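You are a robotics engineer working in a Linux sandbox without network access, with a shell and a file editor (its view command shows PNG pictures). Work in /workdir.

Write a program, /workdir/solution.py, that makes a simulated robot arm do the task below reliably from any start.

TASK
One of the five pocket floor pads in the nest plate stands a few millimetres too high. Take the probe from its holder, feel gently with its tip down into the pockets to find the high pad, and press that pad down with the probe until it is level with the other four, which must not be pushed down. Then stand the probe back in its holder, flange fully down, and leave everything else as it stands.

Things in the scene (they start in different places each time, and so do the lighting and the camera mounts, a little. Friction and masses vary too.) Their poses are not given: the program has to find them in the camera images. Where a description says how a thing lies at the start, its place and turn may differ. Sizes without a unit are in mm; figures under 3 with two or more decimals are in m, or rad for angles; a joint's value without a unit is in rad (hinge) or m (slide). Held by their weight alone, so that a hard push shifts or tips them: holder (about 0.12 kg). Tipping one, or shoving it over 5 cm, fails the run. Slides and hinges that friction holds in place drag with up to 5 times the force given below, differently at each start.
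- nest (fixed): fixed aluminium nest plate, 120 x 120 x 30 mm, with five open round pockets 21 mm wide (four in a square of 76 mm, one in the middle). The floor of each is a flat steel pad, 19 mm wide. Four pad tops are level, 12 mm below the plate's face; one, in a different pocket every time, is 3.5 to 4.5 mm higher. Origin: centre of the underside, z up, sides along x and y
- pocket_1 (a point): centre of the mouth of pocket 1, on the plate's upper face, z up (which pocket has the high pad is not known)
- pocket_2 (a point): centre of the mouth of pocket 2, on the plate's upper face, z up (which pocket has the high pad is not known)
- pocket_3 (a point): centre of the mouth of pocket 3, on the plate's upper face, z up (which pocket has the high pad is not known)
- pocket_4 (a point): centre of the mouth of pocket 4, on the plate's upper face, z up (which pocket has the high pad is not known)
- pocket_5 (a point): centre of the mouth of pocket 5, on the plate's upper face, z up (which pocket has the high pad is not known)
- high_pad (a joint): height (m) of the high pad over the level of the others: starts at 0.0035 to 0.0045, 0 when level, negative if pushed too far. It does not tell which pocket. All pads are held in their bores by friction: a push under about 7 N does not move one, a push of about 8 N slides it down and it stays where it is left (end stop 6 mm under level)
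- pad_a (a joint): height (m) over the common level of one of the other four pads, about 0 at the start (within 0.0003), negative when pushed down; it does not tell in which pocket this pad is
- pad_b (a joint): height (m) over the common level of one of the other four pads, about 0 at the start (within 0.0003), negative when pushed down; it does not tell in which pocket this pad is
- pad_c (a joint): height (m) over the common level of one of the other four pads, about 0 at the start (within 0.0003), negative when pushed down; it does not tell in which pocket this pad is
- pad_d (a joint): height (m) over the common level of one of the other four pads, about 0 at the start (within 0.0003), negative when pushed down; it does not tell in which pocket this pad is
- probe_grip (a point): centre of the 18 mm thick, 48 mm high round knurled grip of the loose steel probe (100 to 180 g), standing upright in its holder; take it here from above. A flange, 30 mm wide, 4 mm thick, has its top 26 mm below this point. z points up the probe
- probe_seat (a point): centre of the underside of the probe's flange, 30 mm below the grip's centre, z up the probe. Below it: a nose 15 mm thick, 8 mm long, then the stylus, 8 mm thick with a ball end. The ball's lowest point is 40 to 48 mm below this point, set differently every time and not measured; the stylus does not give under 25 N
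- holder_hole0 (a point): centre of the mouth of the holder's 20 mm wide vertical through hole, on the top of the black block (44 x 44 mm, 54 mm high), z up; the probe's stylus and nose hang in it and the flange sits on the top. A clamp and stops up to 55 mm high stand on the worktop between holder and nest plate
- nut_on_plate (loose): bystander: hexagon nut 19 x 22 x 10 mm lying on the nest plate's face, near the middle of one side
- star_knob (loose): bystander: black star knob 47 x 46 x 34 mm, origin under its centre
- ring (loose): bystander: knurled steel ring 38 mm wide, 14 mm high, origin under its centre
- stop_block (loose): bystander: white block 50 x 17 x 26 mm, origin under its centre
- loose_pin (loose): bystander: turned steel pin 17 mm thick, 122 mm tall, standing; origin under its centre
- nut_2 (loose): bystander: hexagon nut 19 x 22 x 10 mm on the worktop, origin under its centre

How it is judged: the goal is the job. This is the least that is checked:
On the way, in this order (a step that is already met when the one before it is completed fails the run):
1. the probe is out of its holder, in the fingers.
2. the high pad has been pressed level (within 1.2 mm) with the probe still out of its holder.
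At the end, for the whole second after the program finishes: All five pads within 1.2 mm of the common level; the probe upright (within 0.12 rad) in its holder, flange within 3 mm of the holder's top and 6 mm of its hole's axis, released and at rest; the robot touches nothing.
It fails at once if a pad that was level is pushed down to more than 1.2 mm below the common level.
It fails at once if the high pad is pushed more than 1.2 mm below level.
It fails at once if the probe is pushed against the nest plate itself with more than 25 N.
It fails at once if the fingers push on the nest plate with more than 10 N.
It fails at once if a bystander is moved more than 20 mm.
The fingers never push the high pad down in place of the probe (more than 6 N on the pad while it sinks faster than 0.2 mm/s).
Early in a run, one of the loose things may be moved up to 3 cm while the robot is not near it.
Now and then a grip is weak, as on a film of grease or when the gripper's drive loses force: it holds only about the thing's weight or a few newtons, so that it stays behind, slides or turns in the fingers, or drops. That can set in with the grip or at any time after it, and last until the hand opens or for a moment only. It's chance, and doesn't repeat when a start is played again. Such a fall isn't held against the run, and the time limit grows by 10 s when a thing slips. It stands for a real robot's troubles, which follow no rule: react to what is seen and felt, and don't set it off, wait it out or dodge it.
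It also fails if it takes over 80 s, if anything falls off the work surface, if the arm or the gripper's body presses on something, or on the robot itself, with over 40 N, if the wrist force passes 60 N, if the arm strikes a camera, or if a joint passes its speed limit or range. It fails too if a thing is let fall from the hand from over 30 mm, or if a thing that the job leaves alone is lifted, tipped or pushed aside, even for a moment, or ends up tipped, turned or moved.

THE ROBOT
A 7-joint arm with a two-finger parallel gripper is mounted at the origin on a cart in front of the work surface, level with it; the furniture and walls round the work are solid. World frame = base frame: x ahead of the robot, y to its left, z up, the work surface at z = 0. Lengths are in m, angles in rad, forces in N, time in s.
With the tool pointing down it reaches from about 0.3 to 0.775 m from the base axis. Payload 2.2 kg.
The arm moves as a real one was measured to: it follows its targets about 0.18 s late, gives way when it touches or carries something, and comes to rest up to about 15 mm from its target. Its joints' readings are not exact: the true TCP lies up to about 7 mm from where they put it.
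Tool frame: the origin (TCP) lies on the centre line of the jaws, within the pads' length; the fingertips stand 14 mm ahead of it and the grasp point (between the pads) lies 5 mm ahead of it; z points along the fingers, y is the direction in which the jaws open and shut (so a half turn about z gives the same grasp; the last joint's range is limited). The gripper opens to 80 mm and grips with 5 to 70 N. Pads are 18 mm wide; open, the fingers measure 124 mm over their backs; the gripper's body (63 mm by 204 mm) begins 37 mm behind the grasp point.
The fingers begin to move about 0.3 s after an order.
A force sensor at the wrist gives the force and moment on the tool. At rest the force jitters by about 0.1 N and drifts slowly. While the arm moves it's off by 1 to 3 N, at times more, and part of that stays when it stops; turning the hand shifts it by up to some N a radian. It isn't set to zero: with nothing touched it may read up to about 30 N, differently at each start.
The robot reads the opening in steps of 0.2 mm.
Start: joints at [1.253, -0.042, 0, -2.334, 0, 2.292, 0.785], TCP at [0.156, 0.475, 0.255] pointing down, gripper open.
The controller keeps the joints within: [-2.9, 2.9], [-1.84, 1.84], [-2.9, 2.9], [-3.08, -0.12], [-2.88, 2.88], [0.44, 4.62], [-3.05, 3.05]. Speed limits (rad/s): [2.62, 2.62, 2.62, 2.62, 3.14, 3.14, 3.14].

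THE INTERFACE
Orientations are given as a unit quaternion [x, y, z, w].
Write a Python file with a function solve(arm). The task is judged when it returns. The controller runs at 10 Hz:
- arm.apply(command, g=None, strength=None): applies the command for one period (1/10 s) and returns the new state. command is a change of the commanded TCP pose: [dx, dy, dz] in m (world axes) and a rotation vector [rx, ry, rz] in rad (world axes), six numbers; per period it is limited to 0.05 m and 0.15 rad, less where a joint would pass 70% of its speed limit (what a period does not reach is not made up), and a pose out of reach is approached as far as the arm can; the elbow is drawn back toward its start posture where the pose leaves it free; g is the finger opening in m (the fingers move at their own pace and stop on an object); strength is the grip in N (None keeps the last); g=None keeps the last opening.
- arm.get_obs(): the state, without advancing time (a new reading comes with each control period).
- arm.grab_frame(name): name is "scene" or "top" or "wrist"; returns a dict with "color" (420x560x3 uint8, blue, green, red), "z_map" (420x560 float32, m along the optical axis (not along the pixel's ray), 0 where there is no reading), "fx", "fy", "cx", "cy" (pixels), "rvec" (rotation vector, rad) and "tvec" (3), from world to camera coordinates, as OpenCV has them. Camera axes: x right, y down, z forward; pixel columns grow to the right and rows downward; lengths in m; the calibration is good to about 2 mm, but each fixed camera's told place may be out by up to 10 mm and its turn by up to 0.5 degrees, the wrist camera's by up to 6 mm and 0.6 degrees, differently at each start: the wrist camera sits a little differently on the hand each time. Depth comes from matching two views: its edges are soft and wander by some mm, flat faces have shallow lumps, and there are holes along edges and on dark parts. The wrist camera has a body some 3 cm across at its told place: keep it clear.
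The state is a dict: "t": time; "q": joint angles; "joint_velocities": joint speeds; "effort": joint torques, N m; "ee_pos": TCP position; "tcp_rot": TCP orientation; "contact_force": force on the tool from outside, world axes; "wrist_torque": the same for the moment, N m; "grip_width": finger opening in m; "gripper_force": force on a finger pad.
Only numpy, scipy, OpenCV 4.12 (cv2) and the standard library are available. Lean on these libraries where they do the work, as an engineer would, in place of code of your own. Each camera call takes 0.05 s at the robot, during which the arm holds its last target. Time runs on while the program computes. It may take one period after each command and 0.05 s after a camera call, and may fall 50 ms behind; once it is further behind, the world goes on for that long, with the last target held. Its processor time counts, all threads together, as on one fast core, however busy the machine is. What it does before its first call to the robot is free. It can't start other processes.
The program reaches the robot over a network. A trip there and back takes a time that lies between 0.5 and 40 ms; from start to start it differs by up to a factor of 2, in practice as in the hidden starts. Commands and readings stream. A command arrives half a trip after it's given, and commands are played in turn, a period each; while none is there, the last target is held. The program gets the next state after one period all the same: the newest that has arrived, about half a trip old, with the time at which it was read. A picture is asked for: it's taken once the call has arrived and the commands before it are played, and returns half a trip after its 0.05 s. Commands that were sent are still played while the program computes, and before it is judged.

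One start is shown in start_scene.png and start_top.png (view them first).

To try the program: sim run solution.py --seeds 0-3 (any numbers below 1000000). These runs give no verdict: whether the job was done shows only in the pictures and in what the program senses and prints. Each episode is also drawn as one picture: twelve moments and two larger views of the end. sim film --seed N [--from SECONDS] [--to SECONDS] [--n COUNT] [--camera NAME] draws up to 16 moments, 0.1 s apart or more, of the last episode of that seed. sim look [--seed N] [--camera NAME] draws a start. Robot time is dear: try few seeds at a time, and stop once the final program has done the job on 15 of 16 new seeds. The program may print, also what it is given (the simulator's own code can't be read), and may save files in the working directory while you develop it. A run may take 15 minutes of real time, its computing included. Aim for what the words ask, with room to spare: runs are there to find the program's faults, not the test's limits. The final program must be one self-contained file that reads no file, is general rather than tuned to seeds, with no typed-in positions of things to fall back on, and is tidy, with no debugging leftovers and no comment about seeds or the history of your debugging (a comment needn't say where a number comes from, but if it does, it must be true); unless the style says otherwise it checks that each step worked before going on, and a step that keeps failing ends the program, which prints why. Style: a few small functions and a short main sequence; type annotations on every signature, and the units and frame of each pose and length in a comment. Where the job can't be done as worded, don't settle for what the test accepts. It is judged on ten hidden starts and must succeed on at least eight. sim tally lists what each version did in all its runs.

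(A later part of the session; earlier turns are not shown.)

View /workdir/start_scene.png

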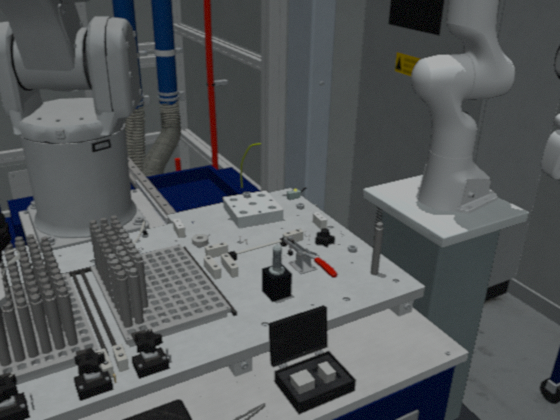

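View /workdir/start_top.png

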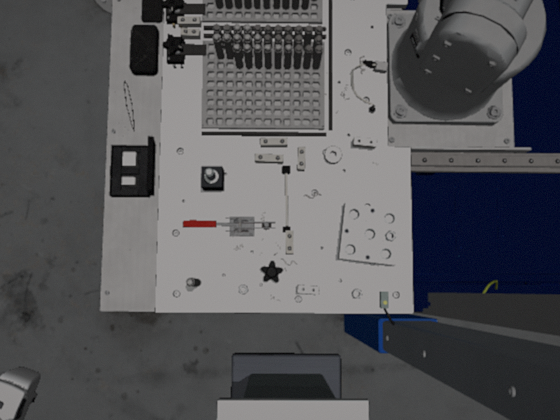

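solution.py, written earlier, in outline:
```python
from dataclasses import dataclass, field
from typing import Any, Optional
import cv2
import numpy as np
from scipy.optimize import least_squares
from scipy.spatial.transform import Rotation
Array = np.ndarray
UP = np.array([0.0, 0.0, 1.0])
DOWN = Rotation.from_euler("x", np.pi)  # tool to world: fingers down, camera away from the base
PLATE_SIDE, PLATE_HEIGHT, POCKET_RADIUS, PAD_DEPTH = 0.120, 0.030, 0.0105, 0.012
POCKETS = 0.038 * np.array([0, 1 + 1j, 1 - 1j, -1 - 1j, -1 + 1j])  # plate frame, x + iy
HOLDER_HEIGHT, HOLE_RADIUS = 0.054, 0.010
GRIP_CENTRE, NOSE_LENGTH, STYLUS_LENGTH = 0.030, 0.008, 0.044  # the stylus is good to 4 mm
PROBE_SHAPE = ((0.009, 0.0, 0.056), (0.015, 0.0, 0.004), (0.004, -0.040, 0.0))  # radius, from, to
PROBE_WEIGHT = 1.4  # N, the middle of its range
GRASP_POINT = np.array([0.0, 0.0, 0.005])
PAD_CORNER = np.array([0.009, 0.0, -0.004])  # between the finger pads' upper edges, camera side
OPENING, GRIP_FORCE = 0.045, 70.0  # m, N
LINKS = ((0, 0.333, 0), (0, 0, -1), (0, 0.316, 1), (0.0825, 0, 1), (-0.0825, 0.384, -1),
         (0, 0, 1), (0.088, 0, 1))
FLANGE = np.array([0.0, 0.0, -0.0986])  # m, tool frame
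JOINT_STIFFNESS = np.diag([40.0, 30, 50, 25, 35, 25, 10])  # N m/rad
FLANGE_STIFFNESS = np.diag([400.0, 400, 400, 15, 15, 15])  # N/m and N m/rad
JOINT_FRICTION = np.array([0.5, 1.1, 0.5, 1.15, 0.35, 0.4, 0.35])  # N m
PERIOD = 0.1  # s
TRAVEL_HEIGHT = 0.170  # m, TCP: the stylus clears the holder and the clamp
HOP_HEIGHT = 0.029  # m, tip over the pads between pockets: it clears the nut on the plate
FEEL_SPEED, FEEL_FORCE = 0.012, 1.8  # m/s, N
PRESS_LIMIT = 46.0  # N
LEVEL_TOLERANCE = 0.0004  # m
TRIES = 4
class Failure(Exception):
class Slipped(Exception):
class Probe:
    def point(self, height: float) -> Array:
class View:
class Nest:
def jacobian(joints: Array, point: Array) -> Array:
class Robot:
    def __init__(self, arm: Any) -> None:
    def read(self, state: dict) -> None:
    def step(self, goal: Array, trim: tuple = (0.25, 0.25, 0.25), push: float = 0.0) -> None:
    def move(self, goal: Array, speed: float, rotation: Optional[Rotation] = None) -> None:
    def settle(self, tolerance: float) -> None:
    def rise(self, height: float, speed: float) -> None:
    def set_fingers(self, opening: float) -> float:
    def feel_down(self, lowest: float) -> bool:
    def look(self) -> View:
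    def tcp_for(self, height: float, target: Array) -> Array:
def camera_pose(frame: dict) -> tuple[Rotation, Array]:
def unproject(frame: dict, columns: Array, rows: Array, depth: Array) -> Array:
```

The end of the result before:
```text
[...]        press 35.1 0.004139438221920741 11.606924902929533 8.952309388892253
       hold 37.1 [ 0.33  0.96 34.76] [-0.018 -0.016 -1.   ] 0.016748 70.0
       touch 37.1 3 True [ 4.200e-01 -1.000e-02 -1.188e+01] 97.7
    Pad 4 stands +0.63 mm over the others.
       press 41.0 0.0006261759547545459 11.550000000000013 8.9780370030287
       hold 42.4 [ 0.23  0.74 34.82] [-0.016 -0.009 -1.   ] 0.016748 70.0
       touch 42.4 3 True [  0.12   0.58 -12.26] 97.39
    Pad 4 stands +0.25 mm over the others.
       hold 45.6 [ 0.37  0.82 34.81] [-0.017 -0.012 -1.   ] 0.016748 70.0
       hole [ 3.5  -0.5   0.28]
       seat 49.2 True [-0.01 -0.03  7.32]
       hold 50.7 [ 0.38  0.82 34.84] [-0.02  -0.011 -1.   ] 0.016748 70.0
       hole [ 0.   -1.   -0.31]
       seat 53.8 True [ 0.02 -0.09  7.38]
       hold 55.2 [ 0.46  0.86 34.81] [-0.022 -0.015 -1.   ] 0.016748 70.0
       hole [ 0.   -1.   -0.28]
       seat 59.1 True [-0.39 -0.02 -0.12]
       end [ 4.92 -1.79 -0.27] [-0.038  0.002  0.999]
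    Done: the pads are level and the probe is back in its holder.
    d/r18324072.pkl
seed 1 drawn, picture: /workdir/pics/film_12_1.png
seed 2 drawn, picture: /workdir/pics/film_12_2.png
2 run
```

```bash
cd /workdir; cat > an.py <<'E'
import pickle,sys,numpy as np,cv2
from solution import *
np.set_printoptions(precision=2,suppress=True,linewidth=200)
class Fake:
    def __init__(s,p):
        s.L,F=pickle.load(open(p,'rb'));s.F=[x for x in F if x[0]=='wrist'];s.top=[x for x in F if x[0]=='top'];s.i=0
    def get_obs(s): return s.F[s.i][2]
    def grab_frame(s,n): return s.F[s.i][1] if n=='wrist' else s.top[0][1]
def load(p):
    a=Fake(p);r=Robot(a);a.i=1;calibrate_camera(r);return a,r
def view(a,r,i): a.i=i;return r.look()
def orth(v,c,z,half=.04,res=.0002):
    f=v.frame;n=int(half/res);s=np.arange(-n,n)*res;X,Y=np.meshgrid(c[0]+s,c[1]-s)
    t,ce=camera_pose(f);P=(np.dstack([X,Y,X*0+z])-ce)@t.as_matrix()
    u=(P[...,0]/P[...,2]*f['fx']+f['cx']).astype('f4');w=(P[...,1]/P[...,2]*f['fy']+f['cy']).astype('f4')
    col=cv2.remap(f['color'],u,w,cv2.INTER_LINEAR);d=cv2.remap(f['z_map'],u,w,cv2.INTER_NEAREST)
    dc=cv2.applyColorMap((np.clip((P[...,2]-d)/.04+.5,0,1)*255).astype('u1'),cv2.COLORMAP_TURBO);dc[d==0]=0
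    return (255*(col/255.)**.5).astype('u1'),dc
E
cat > an1.py <<'E'
from an import *
rows=[]
for p,m in (('d/r18307660.pkl',[.60728,.13768,.05438]),('d/r18324072.pkl',[.65744,.20093,.05435])):
    a,r=load(p);print([(i,round(x[2]['t'],1)) for i,x in enumerate(a.F)],r.camera_error*1e3)
    A=[];B=[]
    for i in (2,3,16,len(a.F)-2,len(a.F)-1):
        c,d=orth(view(a,r,i),m,m[2])
        for im in (c,d):
            for R in(50,75,110):cv2.circle(im,(200,200),R,(0,0,255),1)
        A.append(c);B.append(d)
    rows+=[np.hstack(A),np.hstack(B)]
cv2.imwrite('a.png',np.vstack(rows))
for l in a.L:
    if 25.3<l['t']<43: print('%.1f'%l['t'],l['ee_pos']*1e3,(l['cmd']-l['ee_pos'])*1e3,l['contact_force']-a.L[0]['contact_force'])
E
python3 an1.py
```

View /workdir/a.png

```text
[(0, 0.1), (1, 2.5), (2, 2.6), (3, 4.5), (4, 7.4), (5, 10.4), (6, 10.4), (7, 13.7), (8, 17.5), (9, 21.4), (10, 25.0), (11, 29.1), (12, 32.6), (13, 36.8), (14, 42.1), (15, 44.8), (16, 44.8), (17, 51.0)] [-2.46 -4.82 -1.81]
[(0, 0.1), (1, 2.6), (2, 2.7), (3, 4.4), (4, 7.8), (5, 10.9), (6, 11.0), (7, 14.4), (8, 18.1), (9, 21.9), (10, 25.5), (11, 29.2), (12, 32.8), (13, 37.1), (14, 42.5), (15, 45.6), (16, 45.7), (17, 50.7), (18, 50.8), (19, 55.2), (20, 55.3), (21, 61.1)] [-4.68 -0.44 -0.53]
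25.3 [ 551.3  -197.83  101.18] [ 7.34 -3.76 -6.74] [-0.85 -0.01  0.93]
25.4 [ 551.54 -197.94  101.17] [ 4.57 -2.86 -3.01] [-0.59 -0.09  1.22]
25.6 [ 551.53 -197.99  101.18] [-2.86 -0.04  6.76] [-0.58 -0.05  1.39]
25.7 [ 551.64 -198.1   101.59] [-6.08  1.01 13.53] [ 0.02 -0.25 -1.21]
25.8 [ 551.55 -198.17  103.62] [-6.06  0.94 19.76] [-0.3  -0.42 -1.57]
25.9 [ 551.6  -198.15  108.88] [-6.17  0.85 21.17] [ 0.09 -0.5  -1.81]
26.0 [ 551.92 -198.17  116.56] [-6.54  0.86 15.99] [ 0.05 -0.96 -1.5 ]
26.1 [ 552.3  -198.22  123.86] [-9.77  1.7   8.6 ] [-0.6  -0.58 -0.15]
26.2 [ 552.24 -198.23  128.18] [-16.05   3.03   3.3 ] [ 0.23 -0.69 -0.65]
26.3 [ 549.04 -197.52  128.57] [-24.9    5.2    2.86] [-0.25 -0.45 -0.9 ]
26.4 [ 541.93 -195.93  126.66] [-31.96   7.05   4.77] [ 0.57 -0.24 -1.21]
26.5 [ 531.42 -193.54  124.43] [-35.59   8.14   7.01] [ 1.04 -0.52 -1.33]
26.6 [ 518.82 -190.48  123.12] [-34.96   8.05   8.36] [ 0.38 -0.65 -2.12]
26.7 [ 505.85 -187.1   122.97] [-29.98   6.67   8.51] [ 0.33  0.28 -1.4 ]
26.8 [ 494.47 -183.85  123.73] [-21.33   4.27   7.75] [-0.11  0.09 -0.56]
26.9 [ 486.37 -181.28  124.89] [-13.14   1.9    4.38] [-0.82 -0.19 -1.47]
27.0 [ 482.   -179.68  125.45] [-8.68  0.54 -1.5 ] [-1.05 -0.41 -1.15]
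27.1 [ 480.   -178.97  124.01] [ -2.92  -1.34 -12.73] [-0.15  0.06 -1.18]
27.2 [ 478.79 -178.58  120.78] [ -1.69  -1.58 -11.71] [-0.06 -0.1  -0.96]
27.3 [ 478.41 -178.52  115.9 ] [-1.34 -1.59 -6.82] [-0.04  0.04 -1.63]
27.4 [ 477.99 -178.42  111.78] [-0.46 -1.83 -2.64] [-0.89  0.08 -1.69]
27.5 [ 477.76 -178.36  109.82] [-0.67 -1.69  0.59] [-0.06 -0.32 -1.53]
27.6 [ 477.82 -178.38  109.69] [-1.66 -1.3   2.64] [-0.12 -0.64 -1.05]
27.7 [ 477.89 -178.41  109.73] [ 0.48 -2.15 -2.66] [ 0.1  -0.6  -0.67]
27.8 [ 477.99 -178.45  109.69] [ 0.7  -2.23 -3.82] [-0.09 -0.32 -0.79]
27.9 [ 478.04 -178.47  109.18] [ 0.97 -2.37 -4.49] [-0.22 -0.53 -0.78]
28.0 [ 478.01 -178.46  108.14] [ 1.31 -2.54 -4.63] [ 0.14 -0.11 -0.78]
28.1 [ 477.93 -178.43  106.8 ] [ 1.75 -2.75 -4.48] [-0.04 -0.05 -0.82]
28.2 [ 477.82 -178.41  105.4 ] [ 2.31 -2.98 -4.27] [ 0.13 -0.18 -1.21]
28.3 [ 477.72 -178.42  104.07] [ 2.93 -3.23 -4.12] [-0.22 -0.5  -0.73]
28.4 [ 477.62 -178.48  102.84] [ 3.56 -3.43 -4.08] [ 0.22 -0.07 -0.76]
28.5 [ 477.54 -178.51  101.65] [ 4.25 -3.66 -4.08] [ 0.46 -0.1  -0.99]
28.6 [ 477.47 -178.52  100.49] [ 4.94 -3.9  -4.11] [-0.03 -0.38 -0.83]
28.7 [ 477.39 -178.52   99.31] [ 5.69 -4.14 -4.13] [ 0.4  -0.44 -0.69]
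28.8 [ 477.34 -178.48   98.14] [ 6.47 -4.44 -4.15] [-0.06 -0.06 -1.  ]
28.9 [ 477.33 -178.47   96.99] [ 7.21 -4.72 -4.2 ] [-0.38  0.34  1.6 ]
29.0 [ 477.96 -178.65   97.06] [ 6.98 -4.68 -5.48] [ 0.05 -0.04  0.21]
29.1 [ 478.42 -178.8    96.94] [ 4.16 -3.66 -6.63] [-0.43 -0.15  1.81]
29.2 [ 478.55 -178.87   96.94] [-0.72 -1.94 -3.56] [-0.8  -0.01  1.81]
29.3 [ 478.54 -178.89   96.93] [-6.12  0.14  6.04] [-0.55  0.04  1.49]
29.4 [ 478.66 -178.93   97.23] [-6.96  0.32 12.25] [ 0.28 -0.42 -1.  ]
29.5 [ 478.54 -178.87   98.65] [-6.96 -0.04 18.55] [ 0.05 -0.08 -1.38]
29.6 [ 478.5  -178.78  102.89] [-6.98 -0.23 22.02] [-0.01 -1.21 -1.67]
29.7 [ 478.83 -178.8   109.96] [-7.36 -0.24 20.56] [-0.3   0.58 -0.46]
29.8 [ 479.29 -178.88  118.01] [-7.88 -0.15 14.5 ] [-0.21 -0.03 -1.85]
29.9 [ 479.69 -178.96  124.56] [ 2.83 -3.61  8.52] [-0.51 -1.3  -1.07]
30.0 [ 480.41 -179.14  127.93] [13.88 -6.24 -2.18] [-1.14 -0.64 -0.72]
30.1 [ 483.67 -179.9   129.22] [22.85 -7.74 -3.43] [-0.88 -0.47 -1.09]
30.2 [ 490.87 -181.35  129.9 ] [29.83 -9.63 -4.08] [-1.47  1.03 -1.12]
30.3 [ 501.7  -183.77  130.39] [ 33.17 -10.59  -4.53] [ 0.08 -0.19 -0.97]
30.4 [ 514.56 -187.23  130.69] [ 32.28 -10.12  -4.76] [-0.12 -0.13 -1.  ]
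30.5 [ 527.32 -191.45  130.52] [27.29 -8.48 -4.52] [-0.42  0.   -1.47]
30.6 [ 538.2  -195.35  129.71] [19.13 -5.54 -3.65] [ 0.03 -0.37 -0.66]
30.7 [ 545.71 -198.05  128.3 ] [11.59 -2.89 -4.38] [ 0.3  -0.44 -0.67]
30.8 [ 549.63 -199.45  126.26] [ 9.4  -2.13 -8.53] [ 0.05 -0.64 -0.49]
30.9 [ 550.76 -199.87  123.03] [  8.27  -1.67 -10.61] [-0.19 -0.67 -0.6 ]
31.0 [ 550.84 -199.94  118.62] [ 3.1   0.25 -8.9 ] [-0.62 -0.74 -1.23]
31.1 [ 550.54 -199.86  114.05] [ 1.11  0.99 -4.53] [-0.38 -0.57 -1.85]
31.2 [ 550.3  -199.81  111.  ] [ 1.72  0.79 -1.45] [ 0.18 -0.61 -1.53]
31.3 [ 550.24 -199.79  110.01] [-0.05  1.45  3.04] [ 0.1  -0.25 -1.36]
31.4 [ 550.32 -199.82  110.05] [0.92 1.55 1.06] [-0.01 -0.03 -0.8 ]
31.5 [ 550.4  -199.78  110.06] [ 2.73  1.27 -2.67] [ 0.09  0.04 -0.9 ]
31.6 [ 550.54 -199.61  110.04] [ 3.07  1.34 -3.83] [ 0.04 -0.26 -1.01]
31.7 [ 550.67 -199.29  109.48] [ 3.34  1.17 -4.46] [-0.27  0.01 -0.66]
31.8 [ 550.76 -198.92  108.38] [ 3.74  0.8  -4.54] [ 0.14 -0.14 -1.  ]
31.9 [ 550.8  -198.6   107.01] [ 4.15  0.27 -4.35] [-0.05  0.3  -0.91]
32.0 [ 550.76 -198.44  105.58] [ 4.61 -0.21 -4.11] [-0.4   0.25 -0.95]
32.1 [ 550.71 -198.42  104.27] [ 5.21 -0.54 -3.98] [-0.31 -0.4  -1.27]
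32.2 [ 550.65 -198.42  103.03] [ 5.83 -0.73 -3.93] [-0.22 -0.1  -0.89]
32.3 [ 550.59 -198.41  101.85] [ 6.53 -0.94 -3.93] [ 0.09  0.24 -0.74]
32.4 [ 550.73 -198.44  101.17] [ 7.04 -1.12 -4.45] [-0.41 -0.01  0.83]
32.5 [ 550.84 -198.49  101.22] [ 7.53 -1.29 -5.68] [-0.66  0.09  0.89]
32.6 [ 550.9  -198.5   101.16] [ 7.98 -1.43 -6.8 ] [-1.13 -0.21  1.49]
32.7 [ 551.03 -198.55  101.15] [ 6.16 -0.76 -2.96] [-0.93  0.04  1.65]
32.9 [ 551.07 -198.55  101.18] [ 6.65 -0.98 -7.13] [-0.94 -0.36  1.27]
33.0 [ 551.04 -198.56  101.09] [ 6.19 -0.8  -8.08] [-1.16  0.16  2.21]
33.1 [ 551.03 -198.56  101.06] [ 5.9  -0.68 -9.09] [-0.89 -0.19  2.91]
33.2 [ 551.02 -198.55  101.03] [  5.58  -0.57 -10.11] [-1.06 -0.06  3.28]
33.3 [ 551.   -198.55  100.98] [  5.26  -0.45 -11.11] [-0.85 -0.14  3.67]
33.4 [ 551.   -198.54  100.95] [  4.97  -0.35 -12.12] [-1.03 -0.15  4.38]
33.5 [ 550.97 -198.54  100.91] [  4.66  -0.24 -13.13] [-0.95 -0.02  5.  ]
33.6 [ 550.96 -198.53  100.88] [  4.38  -0.14 -14.15] [-1.2   0.03  5.5 ]
33.7 [ 550.95 -198.52  100.84] [  4.07  -0.04 -15.16] [-0.95 -0.18  5.73]
33.8 [ 550.94 -198.52  100.81] [  3.76   0.08 -16.16] [-0.89 -0.16  7.02]
33.9 [ 550.93 -198.51  100.77] [  3.49   0.17 -17.2 ] [-0.98  0.05  7.21]
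34.0 [ 550.91 -198.52  100.74] [  3.21   0.28 -18.2 ] [-0.81 -0.4   7.84]
34.1 [ 550.9  -198.52  100.71] [  2.9    0.4  -19.22] [-0.98 -0.08  8.33]
34.2 [ 550.9  -198.5   100.67] [  2.6    0.5  -20.23] [-0.74 -0.1   8.62]
34.3 [ 550.88 -198.5   100.65] [  2.29   0.6  -21.24] [-1.05  0.05  9.21]
34.4 [ 550.87 -198.49  100.62] [  2.02   0.7  -22.25] [-1.   -0.22 10.25]
34.5 [ 550.86 -198.49  100.58] [  1.75   0.79 -23.28] [-0.9  -0.19 10.53]
34.6 [ 550.84 -198.49  100.54] [  1.46   0.91 -24.28] [-1.07  0.14 10.88]
34.7 [ 550.79 -198.47  100.31] [  1.23   0.99 -25.08] [-0.85 -0.41 10.92]
34.8 [ 550.71 -198.45   99.74] [  1.05   1.07 -25.44] [-0.56 -0.5  10.98]
34.9 [ 550.65 -198.43   98.95] [  0.98   1.1  -25.28] [-0.62 -0.5  11.23]
35.0 [ 550.63 -198.42   98.14] [  0.84   1.15 -24.8 ] [-0.45 -0.3  10.88]
35.1 [ 550.61 -198.42   97.48] [  0.19   1.39 -24.43] [-0.24 -0.7  10.61]
35.2 [ 550.63 -198.44   97.16] [-4.2   2.54 -9.61] [-0.5  -0.08  8.94]
35.3 [ 550.8  -198.5    97.38] [-1.43  1.51 -1.64] [-0.37 -0.07  5.55]
35.4 [ 550.92 -198.55   97.69] [-3.05  2.18  7.1 ] [-0.5   0.22  1.52]
35.5 [ 551.1  -198.6    98.17] [-3.99  2.67  9.67] [-0.41 -0.14 -1.24]
35.6 [ 551.18 -198.62   99.25] [-4.31  2.92 11.39] [-0.42 -0.28 -1.3 ]
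35.7 [ 551.17 -198.6   101.37] [-4.33  2.96 10.42] [-0.02  0.33 -1.25]
35.8 [ 551.32 -198.63  103.92] [-4.36  2.93  7.86] [ 0.45 -0.19 -0.74]
35.9 [ 551.48 -198.67  105.75] [-4.42  2.91  6.02] [ 0.11  0.16 -0.84]
36.0 [ 551.54 -198.68  106.33] [ 1.33  0.74 -3.71] [ 0.12 -0.1  -1.04]
36.1 [ 551.44 -198.65  106.06] [ 1.7   0.62 -4.62] [-0.05  0.03 -1.13]
36.2 [ 551.19 -198.57  105.07] [ 2.26  0.45 -4.81] [-0.27  0.28 -1.37]
36.3 [ 551.02 -198.51  103.67] [ 2.87  0.25 -4.59] [-0.6   0.29 -1.27]
36.4 [ 550.88 -198.48  102.17] [ 3.52  0.03 -4.26] [-0.48  0.18 -0.91]
36.5 [ 550.79 -198.45  100.76] [ 4.25 -0.21 -4.04] [-0.19 -0.53 -0.93]
36.6 [ 550.71 -198.44   99.5 ] [ 4.98 -0.44 -3.95] [-0.03 -0.1  -1.16]
36.7 [ 550.65 -198.43   98.32] [ 5.7  -0.66 -3.97] [-0.27 -0.37 -0.73]
36.8 [ 550.8  -198.47   97.76] [ 6.28 -0.85 -4.58] [-0.27  0.05  0.69]
36.9 [ 550.9  -198.52   97.79] [ 6.85 -1.04 -5.79] [-0.29 -0.1   0.53]
37.0 [ 550.96 -198.52   97.73] [ 7.37 -1.22 -6.91] [-0.66  0.34  1.46]
37.1 [ 551.03 -198.54   97.7 ] [ 5.44 -0.52 -3.19] [-0.51  0.06  1.53]
37.2 [ 551.04 -198.55   97.71] [ 3.55  0.13 -8.4 ] [-0.48 -0.09  1.79]
37.3 [ 550.97 -198.55   97.56] [  1.88   0.75 -13.82] [-0.55  0.06  3.98]
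37.4 [ 550.93 -198.52   97.42] [  1.89   0.76 -14.05] [-0.56  0.1   5.72]
37.5 [ 550.93 -198.51   97.41] [  1.81   0.76 -14.39] [-0.35 -0.09  6.01]
37.6 [ 550.93 -198.51   97.41] [  1.76   0.76 -14.68] [-0.42 -0.43  6.26]
37.7 [ 550.92 -198.51   97.4 ] [  1.66   0.81 -14.96] [-0.89  0.07  5.92]
37.8 [ 550.92 -198.51   97.39] [  1.58   0.84 -15.22] [-0.41  0.14  6.41]
37.9 [ 550.91 -198.51   97.38] [  1.46   0.88 -15.5 ] [-0.46 -0.42  6.62]
38.0 [ 550.91 -198.51   97.37] [  1.42   0.91 -15.78] [-0.6 -0.3  6.8]
38.1 [ 550.91 -198.51   97.36] [  1.32   0.95 -16.06] [-0.65 -0.17  6.85]
38.2 [ 550.9  -198.51   97.35] [  1.25   0.97 -16.34] [-0.61 -0.04  7.25]
38.3 [ 550.9  -198.51   97.35] [  1.19   1.   -16.62] [-0.35 -0.14  7.09]
38.4 [ 550.89 -198.5    97.33] [  1.1    1.03 -16.88] [-0.36 -0.02  7.38]
38.5 [ 550.89 -198.51   97.33] [  1.04   1.05 -17.17] [-0.38 -0.06  7.48]
38.6 [ 550.88 -198.52   97.31] [  0.96   1.1  -17.44] [-0.45 -0.3   7.32]
38.7 [ 550.89 -198.5    97.31] [  0.89   1.12 -17.71] [-0.6 -0.   7.8]
38.8 [ 550.88 -198.5    97.29] [  0.81   1.14 -17.99] [-0.7  -0.06  8.02]
38.9 [ 550.87 -198.5    97.29] [  0.73   1.17 -18.27] [-0.6   0.03  8.05]
39.0 [ 550.88 -198.49   97.28] [  0.67   1.19 -18.55] [-0.39 -0.13  8.33]
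39.1 [ 550.87 -198.5    97.27] [  0.6    1.22 -18.83] [-0.59  0.1   8.3 ]
39.2 [ 550.87 -198.49   97.26] [  0.52   1.25 -19.1 ] [-0.75  0.07  8.53]
39.3 [ 550.87 -198.5    97.26] [  0.44   1.28 -19.38] [-0.51 -0.13  8.58]
39.4 [ 550.86 -198.5    97.25] [  0.33   1.33 -19.66] [-0.55 -0.1   8.82]
39.5 [ 550.86 -198.49   97.24] [  0.29   1.34 -19.93] [-0.83 -0.14  9.14]
39.6 [ 550.85 -198.49   97.23] [  0.22   1.36 -20.21] [-0.6  -0.15  9.05]
39.7 [ 550.85 -198.49   97.22] [  0.14   1.39 -20.48] [-0.48  0.09  9.04]
39.8 [ 550.85 -198.49   97.21] [  0.08   1.41 -20.75] [-0.7   0.13  9.2 ]
39.9 [ 550.85 -198.5    97.21] [ -0.01   1.46 -21.03] [-0.55 -0.08  9.64]
40.0 [ 550.84 -198.5    97.2 ] [ -0.09   1.49 -21.32] [-0.66 -0.09  9.82]
40.1 [ 550.83 -198.49   97.18] [ -0.14   1.51 -21.59] [-0.67 -0.    9.82]
40.2 [ 550.84 -198.49   97.18] [ -0.2    1.53 -21.86] [-0.43 -0.19 10.1 ]
40.3 [ 550.83 -198.48   97.16] [ -0.3    1.56 -22.14] [-0.47  0.06 10.25]
40.4 [ 550.82 -198.49   97.16] [ -0.33   1.57 -22.42] [-0.46 -0.22 10.34]
40.5 [ 550.82 -198.48   97.15] [ -0.41   1.61 -22.69] [-0.96 -0.19 10.51]
40.6 [ 550.82 -198.48   97.14] [ -0.47   1.63 -22.97] [-0.6  -0.   10.58]
40.7 [ 550.82 -198.49   97.14] [ -0.54   1.66 -23.25] [-0.73 -0.05 10.62]
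40.8 [ 550.81 -198.47   97.1 ] [ -0.63   1.68 -23.49] [-0.55 -0.05 10.69]
40.9 [ 550.77 -198.46   97.02] [ -0.64   1.68 -23.69] [-0.42 -0.09 10.84]
41.0 [ 550.7  -198.45   96.85] [ -0.66   1.71 -23.81] [-0.37 -0.08 10.51]
41.1 [ 550.68 -198.44   96.76] [ -3.31   2.23 -10.02] [-0.12 -0.16 10.21]
41.2 [ 550.78 -198.47   97.  ] [-1.02  1.39 -1.8 ] [-0.32 -0.3   6.04]
41.3 [ 550.89 -198.51   97.31] [-2.4   2.02  7.08] [-0.3  -0.14  1.48]
41.4 [ 551.07 -198.57   97.77] [-2.82  2.37  9.29] [-0.02 -0.43 -1.5 ]
41.5 [ 551.14 -198.58   98.71] [-2.84  2.46  9.58] [ 0.29 -0.64 -1.27]
41.6 [ 551.14 -198.58  100.25] [-2.79  2.41  8.04] [ 0.32 -0.28 -1.05]
41.7 [ 551.29 -198.59  101.63] [-0.85  1.63  3.21] [-0.31 -0.12 -0.66]
41.8 [ 551.37 -198.62  101.85] [ 3.32  0.07 -3.9 ] [-0.47 -0.12 -1.41]
41.9 [ 551.26 -198.59  101.55] [ 3.81 -0.09 -4.78] [-0.19  0.15 -0.99]
42.0 [ 550.99 -198.49  100.43] [ 4.54 -0.33 -4.83] [-0.39 -0.13 -0.95]
42.1 [ 550.78 -198.42   98.92] [ 5.29 -0.59 -4.51] [-0.3  -0.02 -0.92]
42.2 [ 550.65 -198.38   97.41] [ 6.16 -0.89 -4.18] [-0.47 -0.15  1.62]
42.3 [ 550.92 -198.48   97.38] [ 6.64 -1.05 -5.34] [-0.63 -0.14  1.35]
42.4 [ 550.95 -198.49   97.39] [ 5.6  -0.67 -3.31] [-0.57  0.1   1.09]
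42.6 [ 550.95 -198.5    97.39] [1.09 0.98 3.85] [-0.43  0.12  1.25]
42.7 [ 551.01 -198.51   97.55] [-4.16  2.86 13.09] [-0.36 -0.57 -0.54]
42.8 [ 551.05 -198.52   99.15] [-5.52  3.33 21.36] [-0.56  0.03 -1.89]
42.9 [ 551.11 -198.46  104.6 ] [-5.62  3.18 28.08] [ 0.72 -0.45 -1.81]
43.0 [ 551.45 -198.46  114.43] [-6.    3.19 31.15] [ 0.46 -0.48 -1.55]
```

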